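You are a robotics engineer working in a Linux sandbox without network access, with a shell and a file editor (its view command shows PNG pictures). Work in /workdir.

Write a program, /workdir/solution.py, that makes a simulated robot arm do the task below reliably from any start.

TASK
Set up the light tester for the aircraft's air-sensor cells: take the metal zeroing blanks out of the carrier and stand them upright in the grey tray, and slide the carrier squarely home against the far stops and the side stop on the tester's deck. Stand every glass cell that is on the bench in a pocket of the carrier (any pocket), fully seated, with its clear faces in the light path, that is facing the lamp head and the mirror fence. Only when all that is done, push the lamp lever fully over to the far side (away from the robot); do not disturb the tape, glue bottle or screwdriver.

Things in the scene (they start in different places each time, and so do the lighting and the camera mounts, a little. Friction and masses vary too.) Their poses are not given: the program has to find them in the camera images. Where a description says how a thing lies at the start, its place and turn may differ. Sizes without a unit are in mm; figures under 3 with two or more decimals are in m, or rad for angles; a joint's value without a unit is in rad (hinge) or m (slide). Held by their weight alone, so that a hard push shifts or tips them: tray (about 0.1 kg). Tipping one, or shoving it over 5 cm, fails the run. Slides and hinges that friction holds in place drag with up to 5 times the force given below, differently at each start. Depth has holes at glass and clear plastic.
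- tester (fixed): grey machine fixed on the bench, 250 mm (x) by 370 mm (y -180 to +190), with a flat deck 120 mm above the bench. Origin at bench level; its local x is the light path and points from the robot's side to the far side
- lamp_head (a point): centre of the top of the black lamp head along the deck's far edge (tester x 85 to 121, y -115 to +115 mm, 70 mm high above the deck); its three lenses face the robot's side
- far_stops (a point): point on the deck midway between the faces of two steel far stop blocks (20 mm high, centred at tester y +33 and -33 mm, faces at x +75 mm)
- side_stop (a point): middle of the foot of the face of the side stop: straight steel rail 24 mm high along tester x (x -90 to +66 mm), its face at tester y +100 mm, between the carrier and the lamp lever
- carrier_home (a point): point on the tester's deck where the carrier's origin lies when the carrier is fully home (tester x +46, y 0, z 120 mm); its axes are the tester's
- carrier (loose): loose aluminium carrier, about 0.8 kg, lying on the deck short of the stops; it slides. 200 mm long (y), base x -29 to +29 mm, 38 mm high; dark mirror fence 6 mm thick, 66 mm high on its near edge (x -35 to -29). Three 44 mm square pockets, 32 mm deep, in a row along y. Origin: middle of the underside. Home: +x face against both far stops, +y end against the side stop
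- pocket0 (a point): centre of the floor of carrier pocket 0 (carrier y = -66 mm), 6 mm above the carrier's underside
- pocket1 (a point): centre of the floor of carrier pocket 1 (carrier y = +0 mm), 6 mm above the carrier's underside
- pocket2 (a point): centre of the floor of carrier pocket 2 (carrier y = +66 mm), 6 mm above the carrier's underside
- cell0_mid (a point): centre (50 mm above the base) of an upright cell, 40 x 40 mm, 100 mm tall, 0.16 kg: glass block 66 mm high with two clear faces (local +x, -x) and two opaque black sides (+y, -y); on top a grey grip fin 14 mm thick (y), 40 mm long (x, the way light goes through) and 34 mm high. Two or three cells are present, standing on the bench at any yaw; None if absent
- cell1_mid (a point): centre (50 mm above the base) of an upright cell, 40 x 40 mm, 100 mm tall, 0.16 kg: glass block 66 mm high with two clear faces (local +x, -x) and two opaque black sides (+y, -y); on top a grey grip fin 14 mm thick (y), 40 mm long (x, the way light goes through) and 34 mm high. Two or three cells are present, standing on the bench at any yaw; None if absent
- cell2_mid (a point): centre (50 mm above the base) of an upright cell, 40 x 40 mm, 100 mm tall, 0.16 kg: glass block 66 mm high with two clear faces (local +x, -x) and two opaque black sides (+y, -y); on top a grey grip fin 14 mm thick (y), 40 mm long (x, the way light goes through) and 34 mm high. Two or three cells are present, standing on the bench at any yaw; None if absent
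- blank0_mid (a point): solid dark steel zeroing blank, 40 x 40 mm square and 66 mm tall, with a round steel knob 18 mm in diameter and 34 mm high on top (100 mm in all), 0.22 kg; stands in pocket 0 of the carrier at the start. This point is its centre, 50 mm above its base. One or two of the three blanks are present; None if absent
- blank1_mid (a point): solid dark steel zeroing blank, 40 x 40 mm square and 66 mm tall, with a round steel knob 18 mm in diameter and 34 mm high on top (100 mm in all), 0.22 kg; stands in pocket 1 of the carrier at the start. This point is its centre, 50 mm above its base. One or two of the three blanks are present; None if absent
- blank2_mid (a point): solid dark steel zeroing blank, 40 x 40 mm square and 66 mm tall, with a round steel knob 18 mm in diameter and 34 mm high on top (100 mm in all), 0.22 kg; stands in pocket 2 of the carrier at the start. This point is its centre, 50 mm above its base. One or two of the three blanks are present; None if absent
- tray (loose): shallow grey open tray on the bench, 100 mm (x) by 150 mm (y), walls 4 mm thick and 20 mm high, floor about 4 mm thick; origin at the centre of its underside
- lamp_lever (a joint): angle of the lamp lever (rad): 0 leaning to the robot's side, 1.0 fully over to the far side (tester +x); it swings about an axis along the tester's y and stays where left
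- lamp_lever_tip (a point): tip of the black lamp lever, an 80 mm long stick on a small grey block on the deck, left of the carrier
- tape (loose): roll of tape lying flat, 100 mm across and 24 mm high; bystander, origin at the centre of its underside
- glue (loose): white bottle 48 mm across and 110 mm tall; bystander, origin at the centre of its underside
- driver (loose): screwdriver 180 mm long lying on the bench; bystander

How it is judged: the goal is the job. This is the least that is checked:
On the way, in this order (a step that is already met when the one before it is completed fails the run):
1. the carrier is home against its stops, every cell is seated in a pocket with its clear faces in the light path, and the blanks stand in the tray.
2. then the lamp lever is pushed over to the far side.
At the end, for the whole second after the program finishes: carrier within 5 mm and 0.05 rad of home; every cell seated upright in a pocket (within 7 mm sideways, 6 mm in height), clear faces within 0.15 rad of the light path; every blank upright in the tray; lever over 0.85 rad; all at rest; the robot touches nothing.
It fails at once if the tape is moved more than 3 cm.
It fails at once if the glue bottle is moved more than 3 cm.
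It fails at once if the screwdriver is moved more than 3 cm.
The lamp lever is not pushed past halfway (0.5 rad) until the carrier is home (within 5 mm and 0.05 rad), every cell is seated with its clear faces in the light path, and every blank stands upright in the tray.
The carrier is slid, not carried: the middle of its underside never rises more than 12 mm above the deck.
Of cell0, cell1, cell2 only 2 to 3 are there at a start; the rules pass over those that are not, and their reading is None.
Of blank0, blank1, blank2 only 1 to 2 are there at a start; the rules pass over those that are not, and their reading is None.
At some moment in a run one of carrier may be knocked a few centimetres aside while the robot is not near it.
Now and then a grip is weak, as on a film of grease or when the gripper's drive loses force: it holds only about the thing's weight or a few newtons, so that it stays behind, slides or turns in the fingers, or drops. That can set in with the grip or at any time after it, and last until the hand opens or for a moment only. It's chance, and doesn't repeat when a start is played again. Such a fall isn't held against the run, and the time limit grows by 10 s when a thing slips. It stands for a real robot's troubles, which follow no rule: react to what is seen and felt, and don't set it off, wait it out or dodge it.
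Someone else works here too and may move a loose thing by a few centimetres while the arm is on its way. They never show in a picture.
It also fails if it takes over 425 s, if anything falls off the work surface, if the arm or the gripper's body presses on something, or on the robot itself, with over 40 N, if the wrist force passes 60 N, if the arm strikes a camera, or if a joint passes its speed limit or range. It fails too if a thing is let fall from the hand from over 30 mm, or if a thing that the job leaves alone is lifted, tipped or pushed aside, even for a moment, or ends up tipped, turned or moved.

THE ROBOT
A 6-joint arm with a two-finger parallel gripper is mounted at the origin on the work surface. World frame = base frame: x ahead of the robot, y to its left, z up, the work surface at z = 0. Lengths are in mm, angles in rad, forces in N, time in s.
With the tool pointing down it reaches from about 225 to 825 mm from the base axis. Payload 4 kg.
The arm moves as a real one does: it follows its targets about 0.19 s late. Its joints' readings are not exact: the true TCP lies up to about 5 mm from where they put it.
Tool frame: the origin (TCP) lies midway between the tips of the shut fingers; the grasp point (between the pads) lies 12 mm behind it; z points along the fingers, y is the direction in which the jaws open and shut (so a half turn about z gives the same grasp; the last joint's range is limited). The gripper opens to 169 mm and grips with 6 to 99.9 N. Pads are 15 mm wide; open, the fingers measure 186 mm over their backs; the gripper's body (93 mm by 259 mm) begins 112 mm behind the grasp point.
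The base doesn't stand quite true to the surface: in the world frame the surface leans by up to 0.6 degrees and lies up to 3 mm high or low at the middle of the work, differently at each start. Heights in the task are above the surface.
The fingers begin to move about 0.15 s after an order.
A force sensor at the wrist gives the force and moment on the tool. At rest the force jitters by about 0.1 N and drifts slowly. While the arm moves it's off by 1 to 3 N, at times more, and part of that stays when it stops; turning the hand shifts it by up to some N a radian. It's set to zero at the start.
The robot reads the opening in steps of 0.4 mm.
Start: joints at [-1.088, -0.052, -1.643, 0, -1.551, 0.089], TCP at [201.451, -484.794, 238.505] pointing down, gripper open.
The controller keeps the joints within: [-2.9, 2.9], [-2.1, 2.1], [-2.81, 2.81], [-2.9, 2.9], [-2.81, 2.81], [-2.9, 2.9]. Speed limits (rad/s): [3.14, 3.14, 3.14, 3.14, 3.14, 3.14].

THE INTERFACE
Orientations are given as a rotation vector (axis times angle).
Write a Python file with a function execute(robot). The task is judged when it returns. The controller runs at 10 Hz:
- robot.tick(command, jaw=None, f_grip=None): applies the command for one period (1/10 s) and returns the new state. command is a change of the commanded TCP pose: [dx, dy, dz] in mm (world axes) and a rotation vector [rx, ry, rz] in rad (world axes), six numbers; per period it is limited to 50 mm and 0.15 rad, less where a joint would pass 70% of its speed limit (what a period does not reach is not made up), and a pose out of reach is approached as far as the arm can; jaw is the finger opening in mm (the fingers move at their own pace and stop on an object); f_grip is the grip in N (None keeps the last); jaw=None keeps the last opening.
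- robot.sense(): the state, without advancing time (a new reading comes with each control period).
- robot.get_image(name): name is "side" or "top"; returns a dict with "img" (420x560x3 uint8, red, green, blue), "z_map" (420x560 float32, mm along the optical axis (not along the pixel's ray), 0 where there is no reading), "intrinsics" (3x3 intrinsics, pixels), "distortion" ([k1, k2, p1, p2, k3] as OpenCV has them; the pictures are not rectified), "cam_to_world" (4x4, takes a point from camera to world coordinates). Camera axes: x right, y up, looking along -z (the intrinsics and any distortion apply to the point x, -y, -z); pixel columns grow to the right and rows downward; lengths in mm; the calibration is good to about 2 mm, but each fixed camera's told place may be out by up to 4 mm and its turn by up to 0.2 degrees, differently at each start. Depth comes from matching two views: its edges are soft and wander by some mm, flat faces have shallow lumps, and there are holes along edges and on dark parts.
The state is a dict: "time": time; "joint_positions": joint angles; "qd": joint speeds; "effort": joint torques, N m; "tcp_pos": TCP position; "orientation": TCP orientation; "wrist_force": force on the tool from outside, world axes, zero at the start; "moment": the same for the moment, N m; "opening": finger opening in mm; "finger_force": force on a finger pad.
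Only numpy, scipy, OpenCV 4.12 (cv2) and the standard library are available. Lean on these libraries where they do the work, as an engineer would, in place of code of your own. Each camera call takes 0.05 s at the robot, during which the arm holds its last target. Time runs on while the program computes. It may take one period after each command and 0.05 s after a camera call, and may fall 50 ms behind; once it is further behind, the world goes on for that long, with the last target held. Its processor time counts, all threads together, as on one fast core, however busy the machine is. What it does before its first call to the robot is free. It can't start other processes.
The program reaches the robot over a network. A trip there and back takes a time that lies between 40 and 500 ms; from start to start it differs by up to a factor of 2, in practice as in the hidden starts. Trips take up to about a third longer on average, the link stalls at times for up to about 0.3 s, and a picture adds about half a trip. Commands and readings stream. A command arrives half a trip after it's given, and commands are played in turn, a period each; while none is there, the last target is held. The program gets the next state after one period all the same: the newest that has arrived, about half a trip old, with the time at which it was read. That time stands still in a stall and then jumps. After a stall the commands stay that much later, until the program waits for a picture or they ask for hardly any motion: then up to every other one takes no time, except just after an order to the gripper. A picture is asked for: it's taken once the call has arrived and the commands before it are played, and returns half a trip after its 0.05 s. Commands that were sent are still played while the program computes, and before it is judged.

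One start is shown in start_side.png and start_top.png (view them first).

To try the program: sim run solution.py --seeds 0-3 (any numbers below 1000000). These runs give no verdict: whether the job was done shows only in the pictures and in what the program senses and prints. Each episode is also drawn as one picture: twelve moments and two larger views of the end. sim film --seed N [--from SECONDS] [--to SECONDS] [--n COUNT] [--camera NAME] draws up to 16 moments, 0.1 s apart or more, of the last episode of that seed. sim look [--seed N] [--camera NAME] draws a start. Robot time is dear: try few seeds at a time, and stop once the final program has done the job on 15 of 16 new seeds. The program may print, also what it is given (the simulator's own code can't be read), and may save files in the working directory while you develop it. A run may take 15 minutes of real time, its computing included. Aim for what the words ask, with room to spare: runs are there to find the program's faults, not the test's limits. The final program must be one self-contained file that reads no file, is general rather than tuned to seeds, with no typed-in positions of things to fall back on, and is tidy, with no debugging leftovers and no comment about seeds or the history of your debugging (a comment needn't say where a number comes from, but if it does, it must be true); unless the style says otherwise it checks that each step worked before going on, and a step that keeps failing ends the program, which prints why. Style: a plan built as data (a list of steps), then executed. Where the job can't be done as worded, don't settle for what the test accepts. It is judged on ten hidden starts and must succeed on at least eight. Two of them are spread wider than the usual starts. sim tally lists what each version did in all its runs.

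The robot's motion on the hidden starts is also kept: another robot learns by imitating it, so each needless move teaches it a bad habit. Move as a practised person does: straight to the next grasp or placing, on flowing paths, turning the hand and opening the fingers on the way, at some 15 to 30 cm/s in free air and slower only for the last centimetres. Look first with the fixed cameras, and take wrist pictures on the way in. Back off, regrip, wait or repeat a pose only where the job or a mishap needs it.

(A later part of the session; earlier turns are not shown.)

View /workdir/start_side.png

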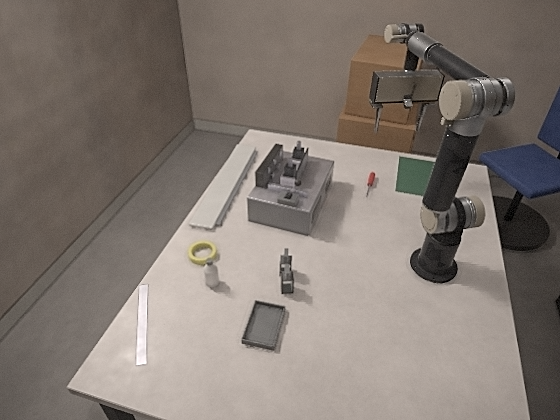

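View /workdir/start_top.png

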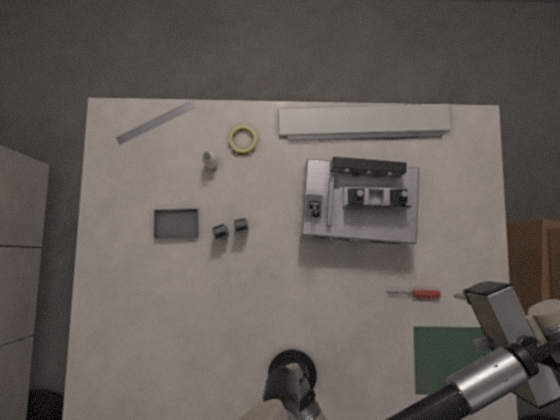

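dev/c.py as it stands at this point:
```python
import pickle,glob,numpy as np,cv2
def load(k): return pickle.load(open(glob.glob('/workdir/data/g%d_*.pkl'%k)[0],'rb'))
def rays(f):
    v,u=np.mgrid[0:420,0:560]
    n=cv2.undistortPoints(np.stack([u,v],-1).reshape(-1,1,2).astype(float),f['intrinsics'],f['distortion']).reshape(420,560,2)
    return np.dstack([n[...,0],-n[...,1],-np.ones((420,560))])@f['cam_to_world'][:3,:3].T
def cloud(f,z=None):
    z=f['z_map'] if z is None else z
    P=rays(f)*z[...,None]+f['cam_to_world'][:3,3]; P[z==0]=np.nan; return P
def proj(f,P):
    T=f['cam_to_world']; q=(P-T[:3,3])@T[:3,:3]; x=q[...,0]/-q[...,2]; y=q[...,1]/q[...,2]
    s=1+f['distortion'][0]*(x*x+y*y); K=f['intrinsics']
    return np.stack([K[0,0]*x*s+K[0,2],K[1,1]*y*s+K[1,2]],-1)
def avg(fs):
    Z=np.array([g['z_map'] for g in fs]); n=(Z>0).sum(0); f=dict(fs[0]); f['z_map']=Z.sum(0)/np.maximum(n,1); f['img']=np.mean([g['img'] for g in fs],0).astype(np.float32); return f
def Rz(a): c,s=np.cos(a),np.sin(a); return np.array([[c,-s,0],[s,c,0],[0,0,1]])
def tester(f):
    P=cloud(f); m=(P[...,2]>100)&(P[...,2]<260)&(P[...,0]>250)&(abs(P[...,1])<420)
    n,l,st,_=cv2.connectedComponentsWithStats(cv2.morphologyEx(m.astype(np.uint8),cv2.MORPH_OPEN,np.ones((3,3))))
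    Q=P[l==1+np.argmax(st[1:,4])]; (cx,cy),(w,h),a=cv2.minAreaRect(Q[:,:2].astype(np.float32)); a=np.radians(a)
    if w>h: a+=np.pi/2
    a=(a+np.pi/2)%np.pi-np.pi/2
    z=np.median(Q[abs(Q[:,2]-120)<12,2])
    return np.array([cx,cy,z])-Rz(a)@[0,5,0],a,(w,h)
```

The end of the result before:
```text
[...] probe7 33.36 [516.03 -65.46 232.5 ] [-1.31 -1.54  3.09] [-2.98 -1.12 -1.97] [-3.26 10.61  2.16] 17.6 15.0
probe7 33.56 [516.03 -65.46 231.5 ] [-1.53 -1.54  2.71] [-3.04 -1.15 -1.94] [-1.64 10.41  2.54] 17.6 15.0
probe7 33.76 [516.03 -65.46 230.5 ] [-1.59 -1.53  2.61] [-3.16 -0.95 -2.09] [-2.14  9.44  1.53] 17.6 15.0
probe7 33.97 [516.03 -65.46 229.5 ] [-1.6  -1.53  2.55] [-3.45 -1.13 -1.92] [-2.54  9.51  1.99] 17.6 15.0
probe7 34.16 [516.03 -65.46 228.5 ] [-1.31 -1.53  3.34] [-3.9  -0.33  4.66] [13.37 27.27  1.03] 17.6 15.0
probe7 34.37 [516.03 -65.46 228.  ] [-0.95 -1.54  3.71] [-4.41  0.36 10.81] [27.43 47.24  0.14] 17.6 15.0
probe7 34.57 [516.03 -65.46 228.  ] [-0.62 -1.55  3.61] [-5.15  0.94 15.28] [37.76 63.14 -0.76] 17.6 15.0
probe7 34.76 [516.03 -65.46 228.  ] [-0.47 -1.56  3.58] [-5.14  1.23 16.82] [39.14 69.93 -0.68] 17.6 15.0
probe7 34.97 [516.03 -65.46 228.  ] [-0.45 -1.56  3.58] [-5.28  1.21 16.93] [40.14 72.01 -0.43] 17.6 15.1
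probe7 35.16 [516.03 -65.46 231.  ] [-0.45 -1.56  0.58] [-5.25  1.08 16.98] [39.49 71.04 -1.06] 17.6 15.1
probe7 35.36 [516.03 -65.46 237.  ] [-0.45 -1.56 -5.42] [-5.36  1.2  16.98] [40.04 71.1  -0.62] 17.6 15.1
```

```bash
cd /workdir/dev; cat > v5.py <<'E'
from c import *
log,pics=pickle.load(open('/workdir/data/e1.pkl','rb'))
rows=[]
for n in('side','top'):
    r=[]
    for k in('hover','held','mid','c0','c1'):
        f=pics[k][n]; p=pics[k]['s']['tcp_pos']; u,v=proj(f,p+[0,0,50]); dist=np.linalg.norm(f['cam_to_world'][:3,3]-p); w=int(400*400/dist)
        r.append(cv2.resize(cv2.getRectSubPix(f['img'],(w,w),(u,v)),(600,600),interpolation=cv2.INTER_CUBIC)[:,:,::-1])
    rows+=r
cv2.imwrite('/workdir/pics/a.png',np.vstack([np.hstack(rows[i:i+3]) for i in(0,3,6)]))
# kinematics
from scipy.optimize import least_squares
from scipy.spatial.transform import Rotation as Ro
q=np.array([s['joint_positions'] for s in log]); P=np.array([s['tcp_pos'] for s in log]); O=Ro.from_rotvec([s['orientation'] for s in log])
print(q[::40].round(2))
def fk(w,sg):
    R=Ro.from_euler('z',q[:,0]); p=R.apply([w[4],w[5],w[0]])
    R=R*Ro.from_euler('y',sg[0]*q[:,1]); p=p+R.apply([0,0,w[1]])
    R=R*Ro.from_euler('y',sg[1]*q[:,2]); p=p+R.apply([w[6],0,w[2]])
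    R=R*Ro.from_euler('z',q[:,3])*Ro.from_euler('y',sg[2]*q[:,4])*Ro.from_euler('z',q[:,5]); return p+R.apply([0,0,w[3]]),R
import itertools
for sg in itertools.product((1,-1),repeat=3):
    r=least_squares(lambda w:(fk(w,sg)[0]-P).ravel(),[150,500,500,300,0,0,0]); print(sg,r.x.round(1),np.sqrt(np.mean(r.fun**2)).round(2),(fk(r.x,sg)[1].inv()*O).as_rotvec()[[0,-1]].round(3).tolist())
E
python3 v5.py
```

View /workdir/pics/a.png

```text
[[-1.09 -0.05 -1.64  0.   -1.55  0.09]
 [-0.31 -0.26 -2.01 -0.   -1.38 -0.2 ]
 [-0.31 -0.25 -2.03 -0.   -1.36 -0.2 ]
 [-0.31 -0.28 -1.84 -0.   -1.57 -0.2 ]
 [-0.02 -0.06 -1.73 -0.   -1.48  0.09]
 [-0.02 -0.07 -1.67 -0.   -1.54  0.09]
 [-0.02 -0.07 -1.7  -0.   -1.51  0.09]
 [-0.03 -0.07 -1.67 -0.   -1.53  0.08]
 [-0.04 -0.07 -1.67 -0.   -1.54  0.08]
 [ 0.75  0.06 -1.14 -0.   -1.94  0.76]
 [ 1.15  0.77 -0.01  0.01 -2.34  0.54]]
(1, 1, 1) [ 81.2 576.9 179.2 581.4 636.5 -49.  196.7] 40.31 [[-0.17, 0.004, -3.137], [-2.051, -0.875, 2.213]]
(1, 1, -1) [ -10.7  518.   185.2  425.7  673.6  -46.5 -645.9] 35.39 [[-3.114, 0.277, 0.227], [-0.006, -0.003, 3.142]]
(1, -1, 1) [-153.4  409.5  546.2    5.    -0.7  -47.5   10.7] 1.03 [[-3.129, 0.278, -0.057], [-2.047, -0.873, 2.218]]
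(1, -1, -1) [ 2.324e+02  4.075e+02  5.443e+02  3.902e+02  1.000e-01 -4.650e+01
 -4.000e-01] 0.12 [[0.0, 0.0, 3.142], [-0.0, 0.0, 3.142]]
(-1, 1, 1) [1225.3  -63.4  434.1  981.6  930.2  -50.    58.6] 22.03 [[0.006, 0.011, 3.142], [-0.045, 0.043, 3.141]]
(-1, 1, -1) [ 1293.5  -372.6   594.1   640.7  1123.6   -45.9 -1306.8] 13.96 [[-3.122, 0.278, 0.062], [-1.998, -0.896, -2.217]]
(-1, -1, 1) [ 831.2 -575.1  220.6  125.3  347.5  -47.8   94.8] 21.78 [[-3.121, 0.277, -0.222], [-0.039, 0.046, 3.141]]
(-1, -1, -1) [ 844.4 -524.6  218.6  202.   358.8  -47.  -164.5] 22.34 [[-0.164, 0.015, 3.137], [-2.002, -0.898, -2.212]]
```

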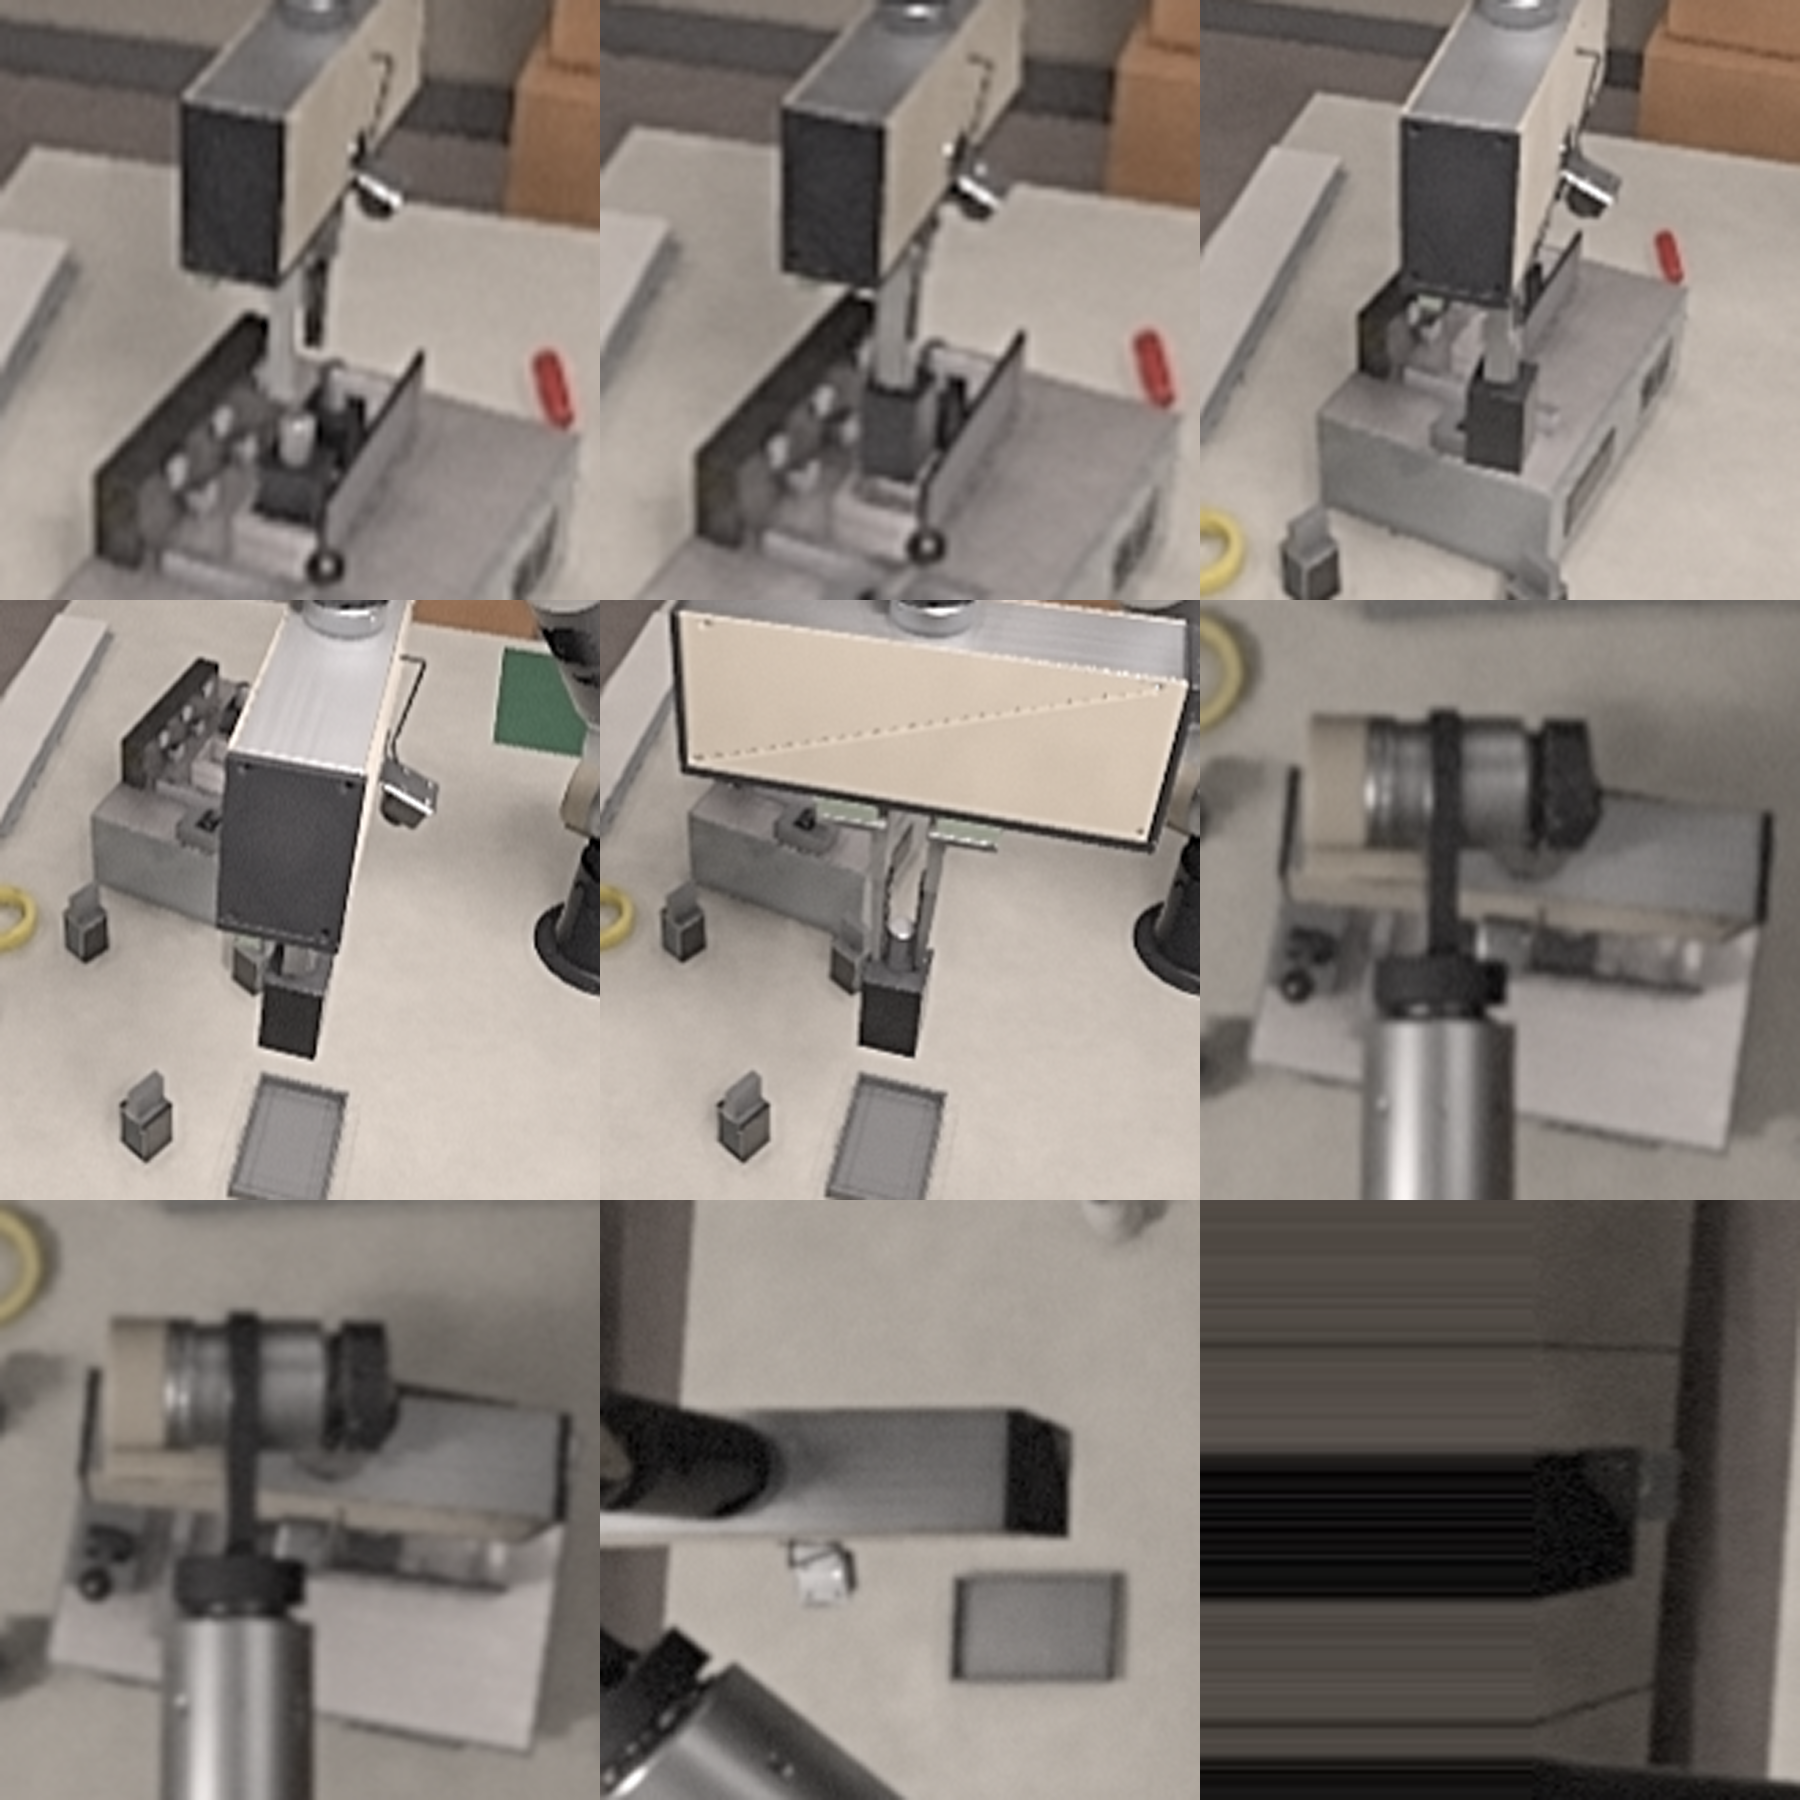

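```bash
cd /workdir/dev; cat > v6.py <<'E'
from c import *
from scipy.spatial.transform import Rotation as Ro
log,pics=pickle.load(open('/workdir/data/e1.pkl','rb'))
print(pics['start']['s']['time'],pics['start']['s']['tcp_pos'],log[0]['tcp_pos'],log[3]['tcp_pos'])
for k in ('hover','mid'):
  s=pics[k]['s']; l=min(log,key=lambda l:abs(l['time']-s['time'])); print(s['tcp_pos']-l['cmd'],(Ro.from_rotvec(s['orientation'])*Ro.from_rotvec(l['cR']).inv()).as_rotvec())
im=np.full((800,1600,3),255,np.uint8)
for k,n,c in(('c0','side',(255,0,0)),('c1','side',(0,150,0)),('mid','side',(0,0,255)),('mid','top',(0,0,0))):
    s=pics[k]['s']; P=cloud(pics[k][n]).reshape(-1,3); Q=(P-s['tcp_pos'])@Ro.from_rotvec(s['orientation']).as_matrix(); Q=Q[(abs(Q[:,:2])<190).all(1)&(Q[:,2]>-290)&(Q[:,2]<100)]
    for j in(0,1): im[(Q[:,2]*2+590).astype(int),(Q[:,j]*2+400+800*j).astype(int)]=c
for t in range(-300,101,50): cv2.line(im,(0,t*2+590),(1600,t*2+590),(200,200,200)); cv2.putText(im,str(t),(0,t*2+590),0,.5,(0,0,0))
for j in(0,1):
  for t in range(-150,151,50): cv2.line(im,(t*2+400+800*j,0),(t*2+400+800*j,800),(200,200,200))
cv2.imwrite('/workdir/pics/a.png',im)
for s in log[20:40]: print('%.2f'%s['time'],s['cmd'].round(1),s['tcp_pos'].round(1),s['wrist_force'].round(1))
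E
python3 v6.py
```

View /workdir/pics/a.png

```text
0.675 [ 203.06879353 -483.26969332  238.33361677] [ 203.07336521 -483.26848068  238.34171262] [ 203.17676079 -483.2180965   238.91021851]
[-1.61660956 -1.53460832  1.88474964] [-0.00351392 -0.00165086 -0.00179151]
[-0.79357832 -4.36381584 -0.91413399] [-0.003158   -0.00180139 -0.00142819]
2.77 [ 400.  -175.   279.2] [ 388.8 -187.6  296.9] [-2.4  0.1 -0.9]
2.88 [ 400.  -175.   257.2] [ 393.8 -180.8  298.7] [-2.8 -0.8  0.2]
2.98 [ 400.  -175.   231.2] [ 396.6 -177.7  298.5] [-3.  -0.8 -0.3]
3.08 [ 400.  -175.   203.8] [ 398.  -177.1  293.7] [-3.4 -0.3  2.2]
3.17 [ 400.  -175.   177.8] [ 398.8 -177.   279.1] [-3.3 -1.3  0.4]
3.27 [ 400.  -175.   155.8] [ 398.8 -177.   258.9] [-3.1 -1.1  1.2]
3.38 [ 400.  -175.   140.7] [ 398.9 -177.   234.8] [-3.7 -1.7 -0.2]
3.48 [ 400. -175.  135.] [ 398.9 -177.   209.6] [-3.4 -0.8 -0.3]
3.58 [ 400. -175.  135.] [ 398.8 -177.   184.9] [-2.9 -1.6 -0.7]
3.67 [ 400. -175.  135.] [ 398.5 -176.9  163.6] [-3.8 -1.4 -1.1]
3.77 [ 400. -175.  135.] [ 398.2 -176.8  148.4] [-3.1 -1.5 -0.9]
3.88 [ 400. -175.  135.] [ 398.2 -176.8  140.4] [-3.  -1.  -0.7]
3.98 [ 400. -175.  135.] [ 398.4 -176.8  137.4] [-3.3 -1.1 -0.3]
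4.08 [ 400. -175.  135.] [ 398.6 -176.7  136.3] [-3.4 -1.1 -0. ]
4.17 [ 400. -175.  135.] [ 398.6 -176.7  135.8] [-3.3 -1.   0.1]
4.28 [ 400. -175.  135.] [ 398.5 -176.7  135.6] [-3.2 -1.   0.2]
4.38 [ 400. -175.  135.] [ 398.5 -176.6  135.4] [-3.3 -1.1 -0. ]
4.47 [ 400. -175.  135.] [ 398.4 -176.6  135.3] [-3.2 -0.8 -0.1]
4.58 [ 400.  -175.   134.7] [ 398.4 -176.6  135.3] [-3.3 -1.  -0. ]
4.67 [ 400.  -175.   134.4] [ 398.4 -176.6  135.2] [-3.3 -0.9 -0.1]
```

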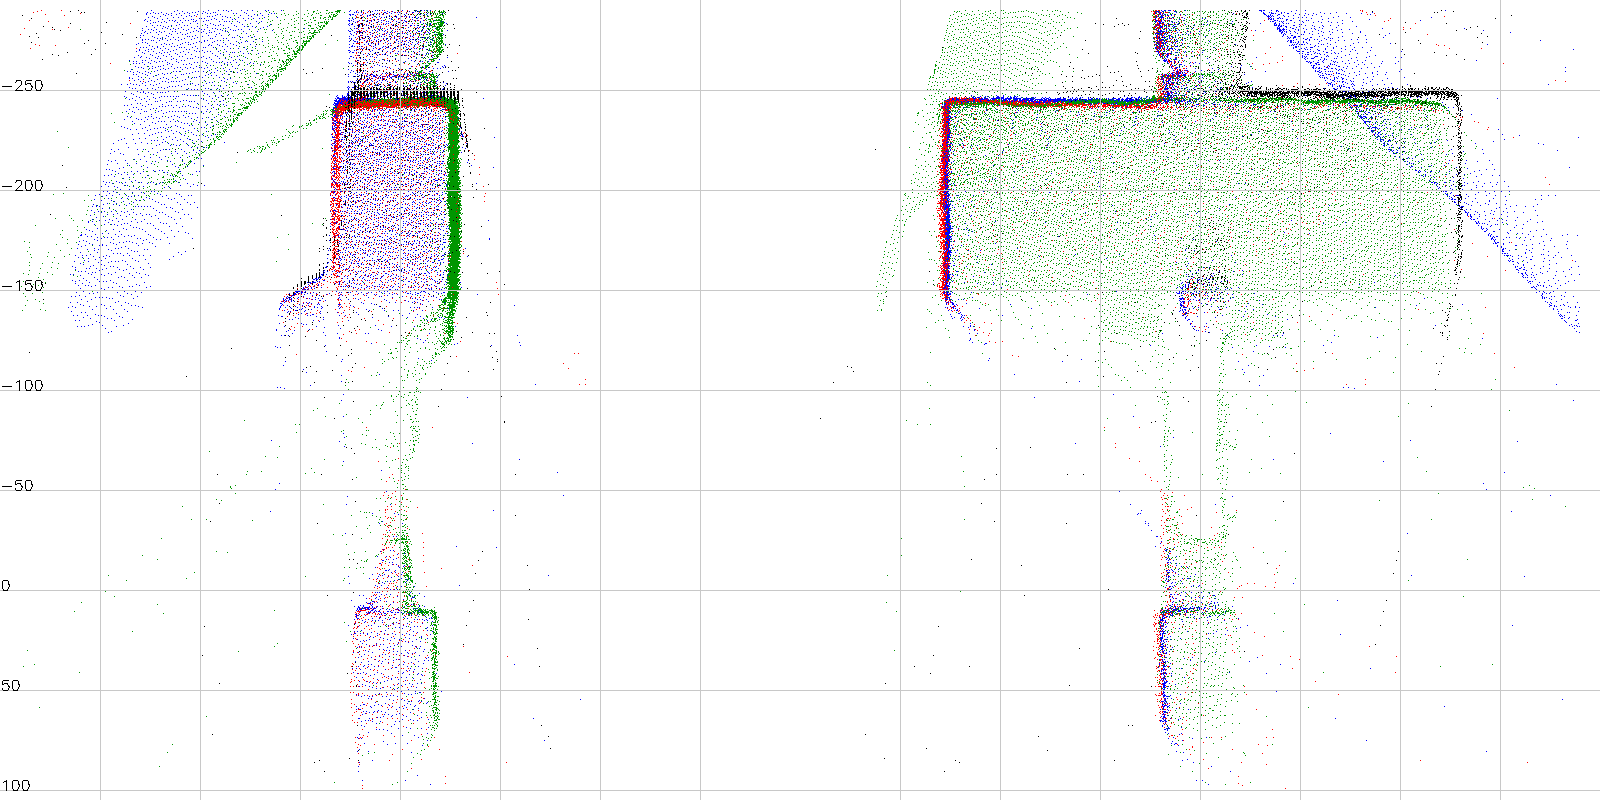

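```bash
cd /workdir/dev; cat > p1_geo.py <<'E'
# ---------------------------------------------------------------- geometry

X, Y, Z = np.eye(3)


def frame(p=(0, 0, 0), rotvec=(0, 0, 0)):
    """4x4 pose (or a stack of them) from a position and a rotation vector."""
    rot = Rotation.from_rotvec(rotvec).as_matrix()
    pose = np.zeros(rot.shape[:-2] + (4, 4))
    pose[..., :3, :3], pose[..., :3, 3], pose[..., 3, 3] = rot, p, 1
    return pose


def flat(x, y, z, yaw):
    return frame((x, y, z), yaw * Z)


def apply(pose, points):
    """Points (n x 3) through a pose or a stack of poses."""
    return np.asarray(points, float) @ np.swapaxes(pose[..., :3, :3], -1, -2) + pose[..., None, :3, 3]


def point(pose, p):
    return pose[:3, :3] @ np.asarray(p, float) + pose[:3, 3]


def yaw_of(pose):
    return np.arctan2(pose[1, 0], pose[0, 0])


def turn_between(a, b):
    """Rotation vector, in the outer axes, that takes pose a's orientation to pose b's."""
    return Rotation.from_matrix(b[:3, :3] @ a[:3, :3].T).as_rotvec()


def shifted(pose, offset):
    return frame(offset) @ pose


def lattice(*axes):
    return np.stack(np.meshgrid(*axes, indexing="ij"), -1).reshape(-1, len(axes))


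class Shape:
    """A union of boxes (x0, x1, y0, y1, z0, z1), with samples of its faces and edges."""

    def __init__(self, boxes, face_step, edge_step):
        boxes = np.array(boxes, float)
        self.lo, self.hi = boxes[:, ::2], boxes[:, 1::2]
        self.corners = np.vstack([lattice(*zip(lo, hi)) for lo, hi in zip(self.lo, self.hi)])
        faces, normals, edges = [], [], []
        for lo, hi in zip(self.lo, self.hi):
            counts = np.ceil((hi - lo) / face_step).astype(int)
            ticks = [a + (b - a) * (np.arange(n) + .5) / n for a, b, n in zip(lo, hi, counts)]
            for axis in range(3):
                for level, sign in ((lo[axis], -1), (hi[axis], 1)):
                    pts = lattice(*[[level] if i == axis else ticks[i] for i in range(3)])
                    normal = sign * np.eye(3)[axis]
                    pts = pts[self.distance(pts + .2 * normal) > 0]
                    faces.append(pts)
                    normals.append(np.tile(normal, (len(pts), 1)))
                edges += self._edge_pieces(lo, hi, axis, edge_step)
        self.faces, self.normals, self.edges = np.vstack(faces), np.vstack(normals), np.array(edges)

    def _edge_pieces(self, lo, hi, axis, step):
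        """Pieces (4 points each) of a box's edges along one axis that are creases of the union."""
        n = int(np.ceil((hi[axis] - lo[axis]) / step))
        along = np.linspace(lo[axis], hi[axis], 4 * n + 2)[1:-1].reshape(n, 4)
        around = lattice(*[[0] if i == axis else [-.2, .2] for i in range(3)])
        pieces = []
        for corner in lattice(*[[0] if i == axis else [lo[i], hi[i]] for i in range(3)]):
            for run in along:
                piece = corner + np.outer(run, np.eye(3)[axis])
                if (self.distance(piece.mean(0) + around) < 0).sum() % 2:
                    pieces.append(piece)
        return pieces

    def distance(self, points):
        """Signed distance of points, given in the shape's frame."""
        q = np.maximum(self.lo - points[..., None, :], points[..., None, :] - self.hi)
        return (np.linalg.norm(np.maximum(q, 0), axis=-1) + np.minimum(q.max(-1), 0)).min(-1)

    def hides(self, points, eye):
        """Whether the shape lies between each point and the eye, all in the shape's frame."""
        ray = eye - points
        ray = (ray / np.linalg.norm(ray, axis=1, keepdims=True) + 1e-9)[:, None]
        a, b = (self.lo + .1 - points[:, None]) / ray, (self.hi - .1 - points[:, None]) / ray
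        return (np.maximum(np.minimum(a, b).max(-1), 0) < np.maximum(a, b).min(-1)).any(1)


DECK = 120.
POCKET_Y = (-66., 0., 66.)
POCKET_FLOOR, POCKET_RIM = 6., 38.
HOME = frame((46, 0, DECK))
TRAY_FLOOR = 4.

TESTER = Shape([(-125, 125, -180, 190, 0, DECK), (85, 121, -115, 115, DECK, 190),
                (-90, 66, 100, 114, DECK, 144)], 25, 40)
CARRIER = Shape([(-35, -29, -100, 100, 0, 66), (-29, 29, -100, 100, 0, 6),
                 (-29, -22, -100, 100, 6, 38), (22, 29, -100, 100, 6, 38)]
                + [(-22, 22, a, b, 6, 38) for a, b in ((-100, -88), (-44, -22), (22, 44), (88, 100))], 11, 23)
TRAY = Shape([(-50, 50, -75, 75, 0, 20)], 15, 26)
CELL = Shape([(-20, 20, -20, 20, 0, 66), (-20, 20, -7, 7, 66, 100)], 7, 22)
BLANK = Shape([(-20, 20, -20, 20, 0, 66), (-8, 8, -8, 8, 66, 100)], 7, 22)
E
cat > p2_see.py <<'E'
# ---------------------------------------------------------------- pictures and model fitting


class Camera:
    """A fixed camera, with its pose in the bench frame."""

    def __init__(self, shot):
        self.matrix, self.distortion = shot["intrinsics"], np.asarray(shot["distortion"], float)
        self.told = shot["cam_to_world"] @ np.diag([1., -1, -1, 1])
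        self.pose = self.told
        rows, cols = shot["z_map"].shape
        pixels = lattice(np.arange(rows), np.arange(cols))[:, None, ::-1].astype(np.float32)
        rays = cv2.undistortPoints(pixels, self.matrix, self.distortion).reshape(rows, cols, 2)
        self.rays = np.dstack([rays, np.ones((rows, cols), np.float32)])

    def project(self, points, poses=np.eye(4)):
        """Pixel columns, rows and depths of points carried by a pose or a stack of poses."""
        move = (np.linalg.inv(self.pose) @ poses).astype(np.float32)
        q = move[..., :3, :3] @ np.asarray(points, np.float32).T + move[..., :3, 3:]
        depth = q[..., 2, :]
        x, y = q[..., 0, :] / depth, q[..., 1, :] / depth
        k1, k2, p1, p2, k3 = self.distortion.tolist()
        r2 = x * x + y * y
        scale = 1 + r2 * (k1 + r2 * (k2 + r2 * k3)) + 2 * p1 * y + 2 * p2 * x
        (fx, _, cx), (_, fy, cy), _ = self.matrix.tolist()
        return fx * (x * scale + p2 * r2) + cx, fy * (y * scale + p1 * r2) + cy, depth


def sample(image, u, v, how=cv2.INTER_NEAREST):
    return cv2.remap(image, np.atleast_2d(u), np.atleast_2d(v), how)


class View:
    """One picture (or the mean of several) from one camera."""

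    def __init__(self, camera, shots):
        self.camera = camera
        depths = np.array([s["z_map"] for s in shots])
        self.depth = (depths.sum(0) / np.maximum((depths > 0).sum(0), 1)).astype(np.float32)
        self.grey = sum(cv2.cvtColor(s["img"].astype(np.float32), cv2.COLOR_RGB2GRAY) for s in shots) / len(shots)
        self.slope = cv2.merge([cv2.Scharr(self.grey, -1, *d, scale=1 / 32) for d in ((1, 0), (0, 1))])
        far = np.where(self.depth > 0, self.depth, np.float32(1e4))
        self.front = np.where(self.depth > 0, self.depth, cv2.erode(far, np.ones((3, 3))))

    def cloud(self):
        """Bench-frame point of each pixel; NaN where there is no depth."""
        depth = np.where(self.depth > 0, self.depth, np.nan)
        return cv2.transform(self.camera.rays * depth[..., None], self.camera.pose[:3])

    def _eye(self, pose):
        return point(np.linalg.inv(pose), self.camera.pose[:3, 3])

    def faces(self, shape, pose):
        eye = self._eye(pose)
        ray = eye - shape.faces
        pts = shape.faces[(ray * shape.normals).sum(1) > .25 * np.linalg.norm(ray, axis=1)]
        return pts[~shape.hides(pts, eye)]

    def edges(self, shape, pose):
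        pts = shape.edges.reshape(-1, 3)
        u, v, depth = self.camera.project(pts, pose)
        hidden = shape.hides(pts, self._eye(pose)) | (sample(self.front, u, v)[0] < depth - 22)
        u, v = u.reshape(-1, 4), v.reshape(-1, 4)
        long = np.hypot(u[:, 3] - u[:, 0], v[:, 3] - v[:, 0]) > 1.5
        return shape.edges[(hidden.reshape(-1, 4).sum(1) < 2) & long]

    def depth_gap(self, faces, poses):
        """How far behind each face sample the measured surface lies; -inf at holes."""
        u, v, depth = self.camera.project(faces, poses)
        seen = sample(self.depth, u, v)
        return np.where(seen > 0, seen - depth, -np.inf)

    def depth_score(self, faces, poses):
        """Samples on the measured surface count for a pose, samples seen through count against it."""
        gap = self.depth_gap(faces, poses)
        return (np.exp(-(gap / 11) ** 2) - np.clip((gap - 10) / 15, 0, 1)).sum(1)

    def edge_score(self, edges, poses):
        """Brightness step across each edge piece, compressed so that no single edge dominates."""
        u, v, _ = self.camera.project(edges.reshape(-1, 3), poses)
        slope = sample(self.slope, u, v, cv2.INTER_CUBIC).reshape(len(u), -1, 4, 2).mean(2)
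        du, dv = u[:, 3::4] - u[:, ::4], v[:, 3::4] - v[:, ::4]
        step = (slope[..., 0] * dv - slope[..., 1] * du) / (np.hypot(du, dv) + 1e-6)
        return ((step ** 2 + 1) ** .25).sum(1)


def best_of(shape, views, poses, reference, edges=True, depth=True):
    """The best of a stack of poses; what is visible is decided at the reference pose."""
    total = np.zeros(len(poses))
    for view in views:
        if depth and len(pts := view.faces(shape, reference)):
            total += view.depth_score(pts, poses) * (.25 if edges else 1)
        if edges and len(pts := view.edges(shape, reference)):
            total += view.edge_score(pts, poses)
    return poses[total.argmax()], total.max()


def nudges(pose, steps, counts, axes=None):
    """Poses on a lattice around a pose: 3 shifts and 3 turns along given axes (default: the bench's)."""
    grid = lattice(*[s * np.arange(-n, n + 1) if s else [0] for s, n in zip(steps, np.broadcast_to(counts, 6))])
    axes = frame(pose[:3, 3]) if axes is None else axes
    return axes @ frame(grid[:, :3], grid[:, 3:]) @ np.linalg.inv(axes) @ pose


def planar(shift, turn):
    return np.array([shift, shift, 0, 0, 0, turn])


def refine(shape, views, pose, steps, first=2, axes=None):
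    """Fit a pose to edges and depth on ever finer lattices; returns the pose and its score."""
    score = 0
    for scale, count in ((1, first), (.5, 1), (.3, 1), (.17, 1), (.1, 1)):
        pose, score = best_of(shape, views, nudges(pose, np.multiply(steps, scale), count, axes), pose)
    return pose, score


def presence(shape, views, pose):
    """Shares of a shape's face samples that the depth confirms and that it contradicts."""
    gap = np.concatenate([v.depth_gap(v.faces(shape, pose), pose)[0] for v in views])
    return (abs(gap) < 14).mean(), (gap > 22).mean()


def level(view):
    """Correct a camera's pose so that the bench is its z = 0; returns the bench's pose as told."""
    pts = view.cloud()[::3, ::3].reshape(-1, 3)
    pts = pts[(abs(pts[:, 2]) < 20) & (np.hypot(pts[:, 0], pts[:, 1]) < 850) & (pts[:, 0] > 150)]
    centre = np.append(pts[:, :2].mean(0), 0)
    terms, keep = pts - centre, np.ones(len(pts), bool)
    terms[:, 2] = 1
    for band in (10, 7, 7, 7):
        plane = np.linalg.lstsq(terms[keep], pts[keep, 2], rcond=None)[0]
        keep = abs(terms @ plane - pts[:, 2]) < band
    bench = frame(centre + plane[2] * Z, (plane[1], -plane[0], 0)) @ frame(-centre)
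    view.camera.pose = np.linalg.inv(bench) @ view.camera.pose
    return bench


def blobs(mask, least):
    n, labels, stats, _ = cv2.connectedComponentsWithStats(mask.astype(np.uint8))
    return [labels == i for i in 1 + np.argsort(-stats[1:, cv2.CC_STAT_AREA]) if stats[i, cv2.CC_STAT_AREA] >= least]


def in_reach(cloud):
    radius = np.hypot(cloud[..., 0], cloud[..., 1])
    return (radius > 200) & (radius < 900) & (cloud[..., 0] > 100)


def find_tester(top):
    cloud = top.cloud()
    deck = in_reach(cloud) & (abs(cloud[..., 2] - DECK) < 9)
    found = blobs(cv2.morphologyEx(deck.astype(np.uint8), cv2.MORPH_OPEN, np.ones((3, 3))), 1500)
    if not found:
        raise Failure("the tester is not in sight")
    centre, size, angle = cv2.minAreaRect(cloud[found[0]][:, :2])
    yaw = (np.radians(angle) + (size[0] > size[1]) * np.pi / 2 + np.pi / 2) % np.pi - np.pi / 2
    pose = flat(*centre, 0, yaw) @ frame((0, -5, 0))
    pose, _ = best_of(TESTER, [top], nudges(pose, planar(4, .015), 3), pose, edges=False)
    return refine(TESTER, [top], pose, planar(2, .008), 3)[0]


def find_carrier(views, tester):
    """Search the whole deck."""
    pose = tester @ frame((0, -30, DECK))
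    poses = nudges(pose, planar(9, .1), (8, 7, 0, 0, 0, 5), pose)
    pose, _ = best_of(CARRIER, views[:1], poses, pose, edges=False)
    pose, _ = best_of(CARRIER, views, nudges(pose, planar(3, .03), 3), pose, edges=False)
    return refine(CARRIER, views, pose, planar(1.5, .012))[0]


def find_upright(shape, views, x, y, z):
    """Pose of a standing cell or blank whose top is near (x, y)."""
    fits = []
    for yaw in np.arange(6) * np.pi / 6:
        pose = flat(x, y, z, yaw)
        fits.append(best_of(shape, views, nudges(pose, planar(2.5, np.pi / 18), (2, 2, 0, 0, 0, 1)), pose))
    return refine(shape, views, max(fits, key=lambda fit: fit[1])[0], planar(1.5, .07))[0]


def find_tray(top):
    """The tray is a low rectangle that is darker than the bench along all four sides."""
    step, half = 4., 900
    ticks = np.arange(-half, half, step)
    grid = lattice(ticks[ticks > 60], ticks, [12.])
    u, v, depth = (a.reshape(-1, len(ticks)) for a in top.camera.project(grid))
    shade = np.log(sample(top.grey, u, v, cv2.INTER_LINEAR) + 5)
    low = (abs(sample(top.front, u, v) - depth) < 30).astype(np.float32)
    best = (0, None)
    for yaw in np.arange(0, np.pi, np.pi / 20):
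        local = apply(flat(0, 0, 0, -yaw), lattice(*[step * np.arange(-27, 28)] * 2, [0])).reshape(55, 55, 3)
        x, y = local[..., 0], local[..., 1]

        def mean(image, region):
            return cv2.filter2D(image, -1, (region / region.sum()).astype(np.float32))

        inside = mean(shade, (abs(x) < 44) & (abs(y) < 68))
        sides = [(abs(x - s * 62) < 7) & (abs(y) < 65) for s in (-1, 1)] + \
                [(abs(y - s * 87) < 7) & (abs(x) < 40) for s in (-1, 1)]
        contrast = np.array([mean(shade, side) for side in sides]) - inside
        score = (contrast.min(0) + contrast.mean(0)) * (mean(low, (abs(x) < 60) & (abs(y) < 85)) > .6)
        score = score.ravel() * in_reach(grid)
        if score.max() > best[0]:
            best = (score.max(), flat(*grid[score.argmax(), :2], 0, yaw))
    return best
E
cat > t1.py <<'E'
import time,sys
from c import load
exec("import cv2,numpy as np\nfrom scipy.spatial.transform import Rotation\nclass Failure(Exception):pass\n"+open('p1_geo.py').read()+open('p2_see.py').read())
cv2.setNumThreads(1)
np.set_printoptions(precision=3,suppress=True,linewidth=200)
def xyy(p): return '(%.1f %.1f %.3f)'%(p[0,3],p[1,3],yaw_of(p))
def draw(v,items,c,w,s=6):
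    u0,v0,_=v.camera.project([c]); u0=int(u0[0]-w/2); v0=int(v0[0]-w/2)
    im=cv2.cvtColor(cv2.resize(np.clip(v.grey[v0:v0+w,u0:u0+w]*1.3,0,255).astype(np.uint8),None,fx=s,fy=s,interpolation=cv2.INTER_CUBIC),cv2.COLOR_GRAY2BGR)
    for sh,p in items:
        u,vv,_=v.camera.project(v.edges(sh,p).reshape(-1,3),p)
        for a,b in zip(u,vv): cv2.circle(im,(int((a-u0+.5)*s),int((b-v0+.5)*s)),1,(0,0,255),-1)
    return im
if __name__=='__main__':
  ims=[];pts=[]
  for k in range(12):
    d=load(k); t0=time.process_time()
    top=View(Camera(d['top'][0]),d['top'][:1]); side=View(Camera(d['side'][0]),d['side'][:1]); V=[top,side]
    bt,bs=level(top),level(side); t1=time.process_time()
    T=find_tester(top); p,_=best_of(TESTER,[side],nudges(T,planar(3,.006),4),T); Ts=refine(TESTER,[side],p,planar(1.5,.004))[0]
    side.camera.pose=T@np.linalg.inv(Ts)@side.camera.pose; t2=time.process_time()
    C=find_carrier(V,T); t3=time.process_time(); sc,tr=find_tray(top); t4=time.process_time(); tr2=refine(TRAY,V,tr,planar(2,.03),3)[0]
    I=np.linalg.inv
    print(k,xyy(T),'side',xyy(I(T)@Ts),'C',xyy(I(T)@C),[xyy(I(C)@refine(CARRIER,[v],C,planar(1.5,.01))[0]) for v in V],'tray %.2f'%sc,xyy(tr2),np.diff([t0,t1,t2,t3,t4]))
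    items=[(TESTER,T),(CARRIER,C),(TRAY,tr2)]
    P=top.cloud(); L=cv2.transform(P,I(T)[:3]); pts.append(L.reshape(-1,3))
    m=in_reach(P)&(abs(P[...,2]-100)<16)&~((abs(L[...,0])<145)&(abs(L[...,1]-5)<200))
    for b in blobs(m,10):
        c=P[b].mean(0); t0=time.process_time(); p=find_upright(CELL,V,c[0],c[1],0); t0=time.process_time()-t0; items.append((CELL,p))
        print('    ',xyy(p),b.sum(),[xyy(I(p)@refine(CELL,[v],p,planar(1.5,.05))[0]) for v in V],np.array(presence(CELL,V,p)),'grey %.2f'%(np.median(sample(side.grey,*side.camera.project(side.faces(CELL,p),p)[:2]))/np.median(side.grey[abs(side.cloud()[...,2])<8])),round(t0,3))
    print('     blanks',np.array([presence(BLANK,[top],C@frame((0,y,6))) for y in POCKET_Y]).tolist().__repr__()[:0],np.array([presence(BLANK,[top],C@frame((0,y,6))) for y in POCKET_Y]).ravel())
    if k in(0,4): ims.append(np.hstack([draw(top,items,[520,80,50],240,4),draw(side,items,[520,150,50],240,4)]))
  cv2.imwrite('../pics/a.png',np.vstack(ims))
  Q=np.vstack(pts); Q=Q[np.isfinite(Q[:,0])]; Q=Q[(Q[:,2]>205)&(abs(Q[:,1]-160)<25)&(abs(Q[:,0])<120)]; print(Q.mean(0),np.percentile(Q[:,2],[50,90,99]))
E
python3 t1.py
```

View /workdir/pics/a.png

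```text
Traceback (most recent call last):
  File "/workdir/dev/t1.py", line 20, in <module>
    T=find_tester(top); p,_=best_of(TESTER,[side],nudges(T,planar(3,.006),4),T); Ts=refine(TESTER,[side],p,planar(1.5,.004))[0]
  File "<string>", line 261, in find_tester
cv2.error: OpenCV(4.12.0) /io/opencv/modules/imgproc/src/convhull.cpp:143: error: (-215:Assertion failed) total >= 0 && (depth == CV_32F || depth == CV_32S) in function 'convexHull'
```

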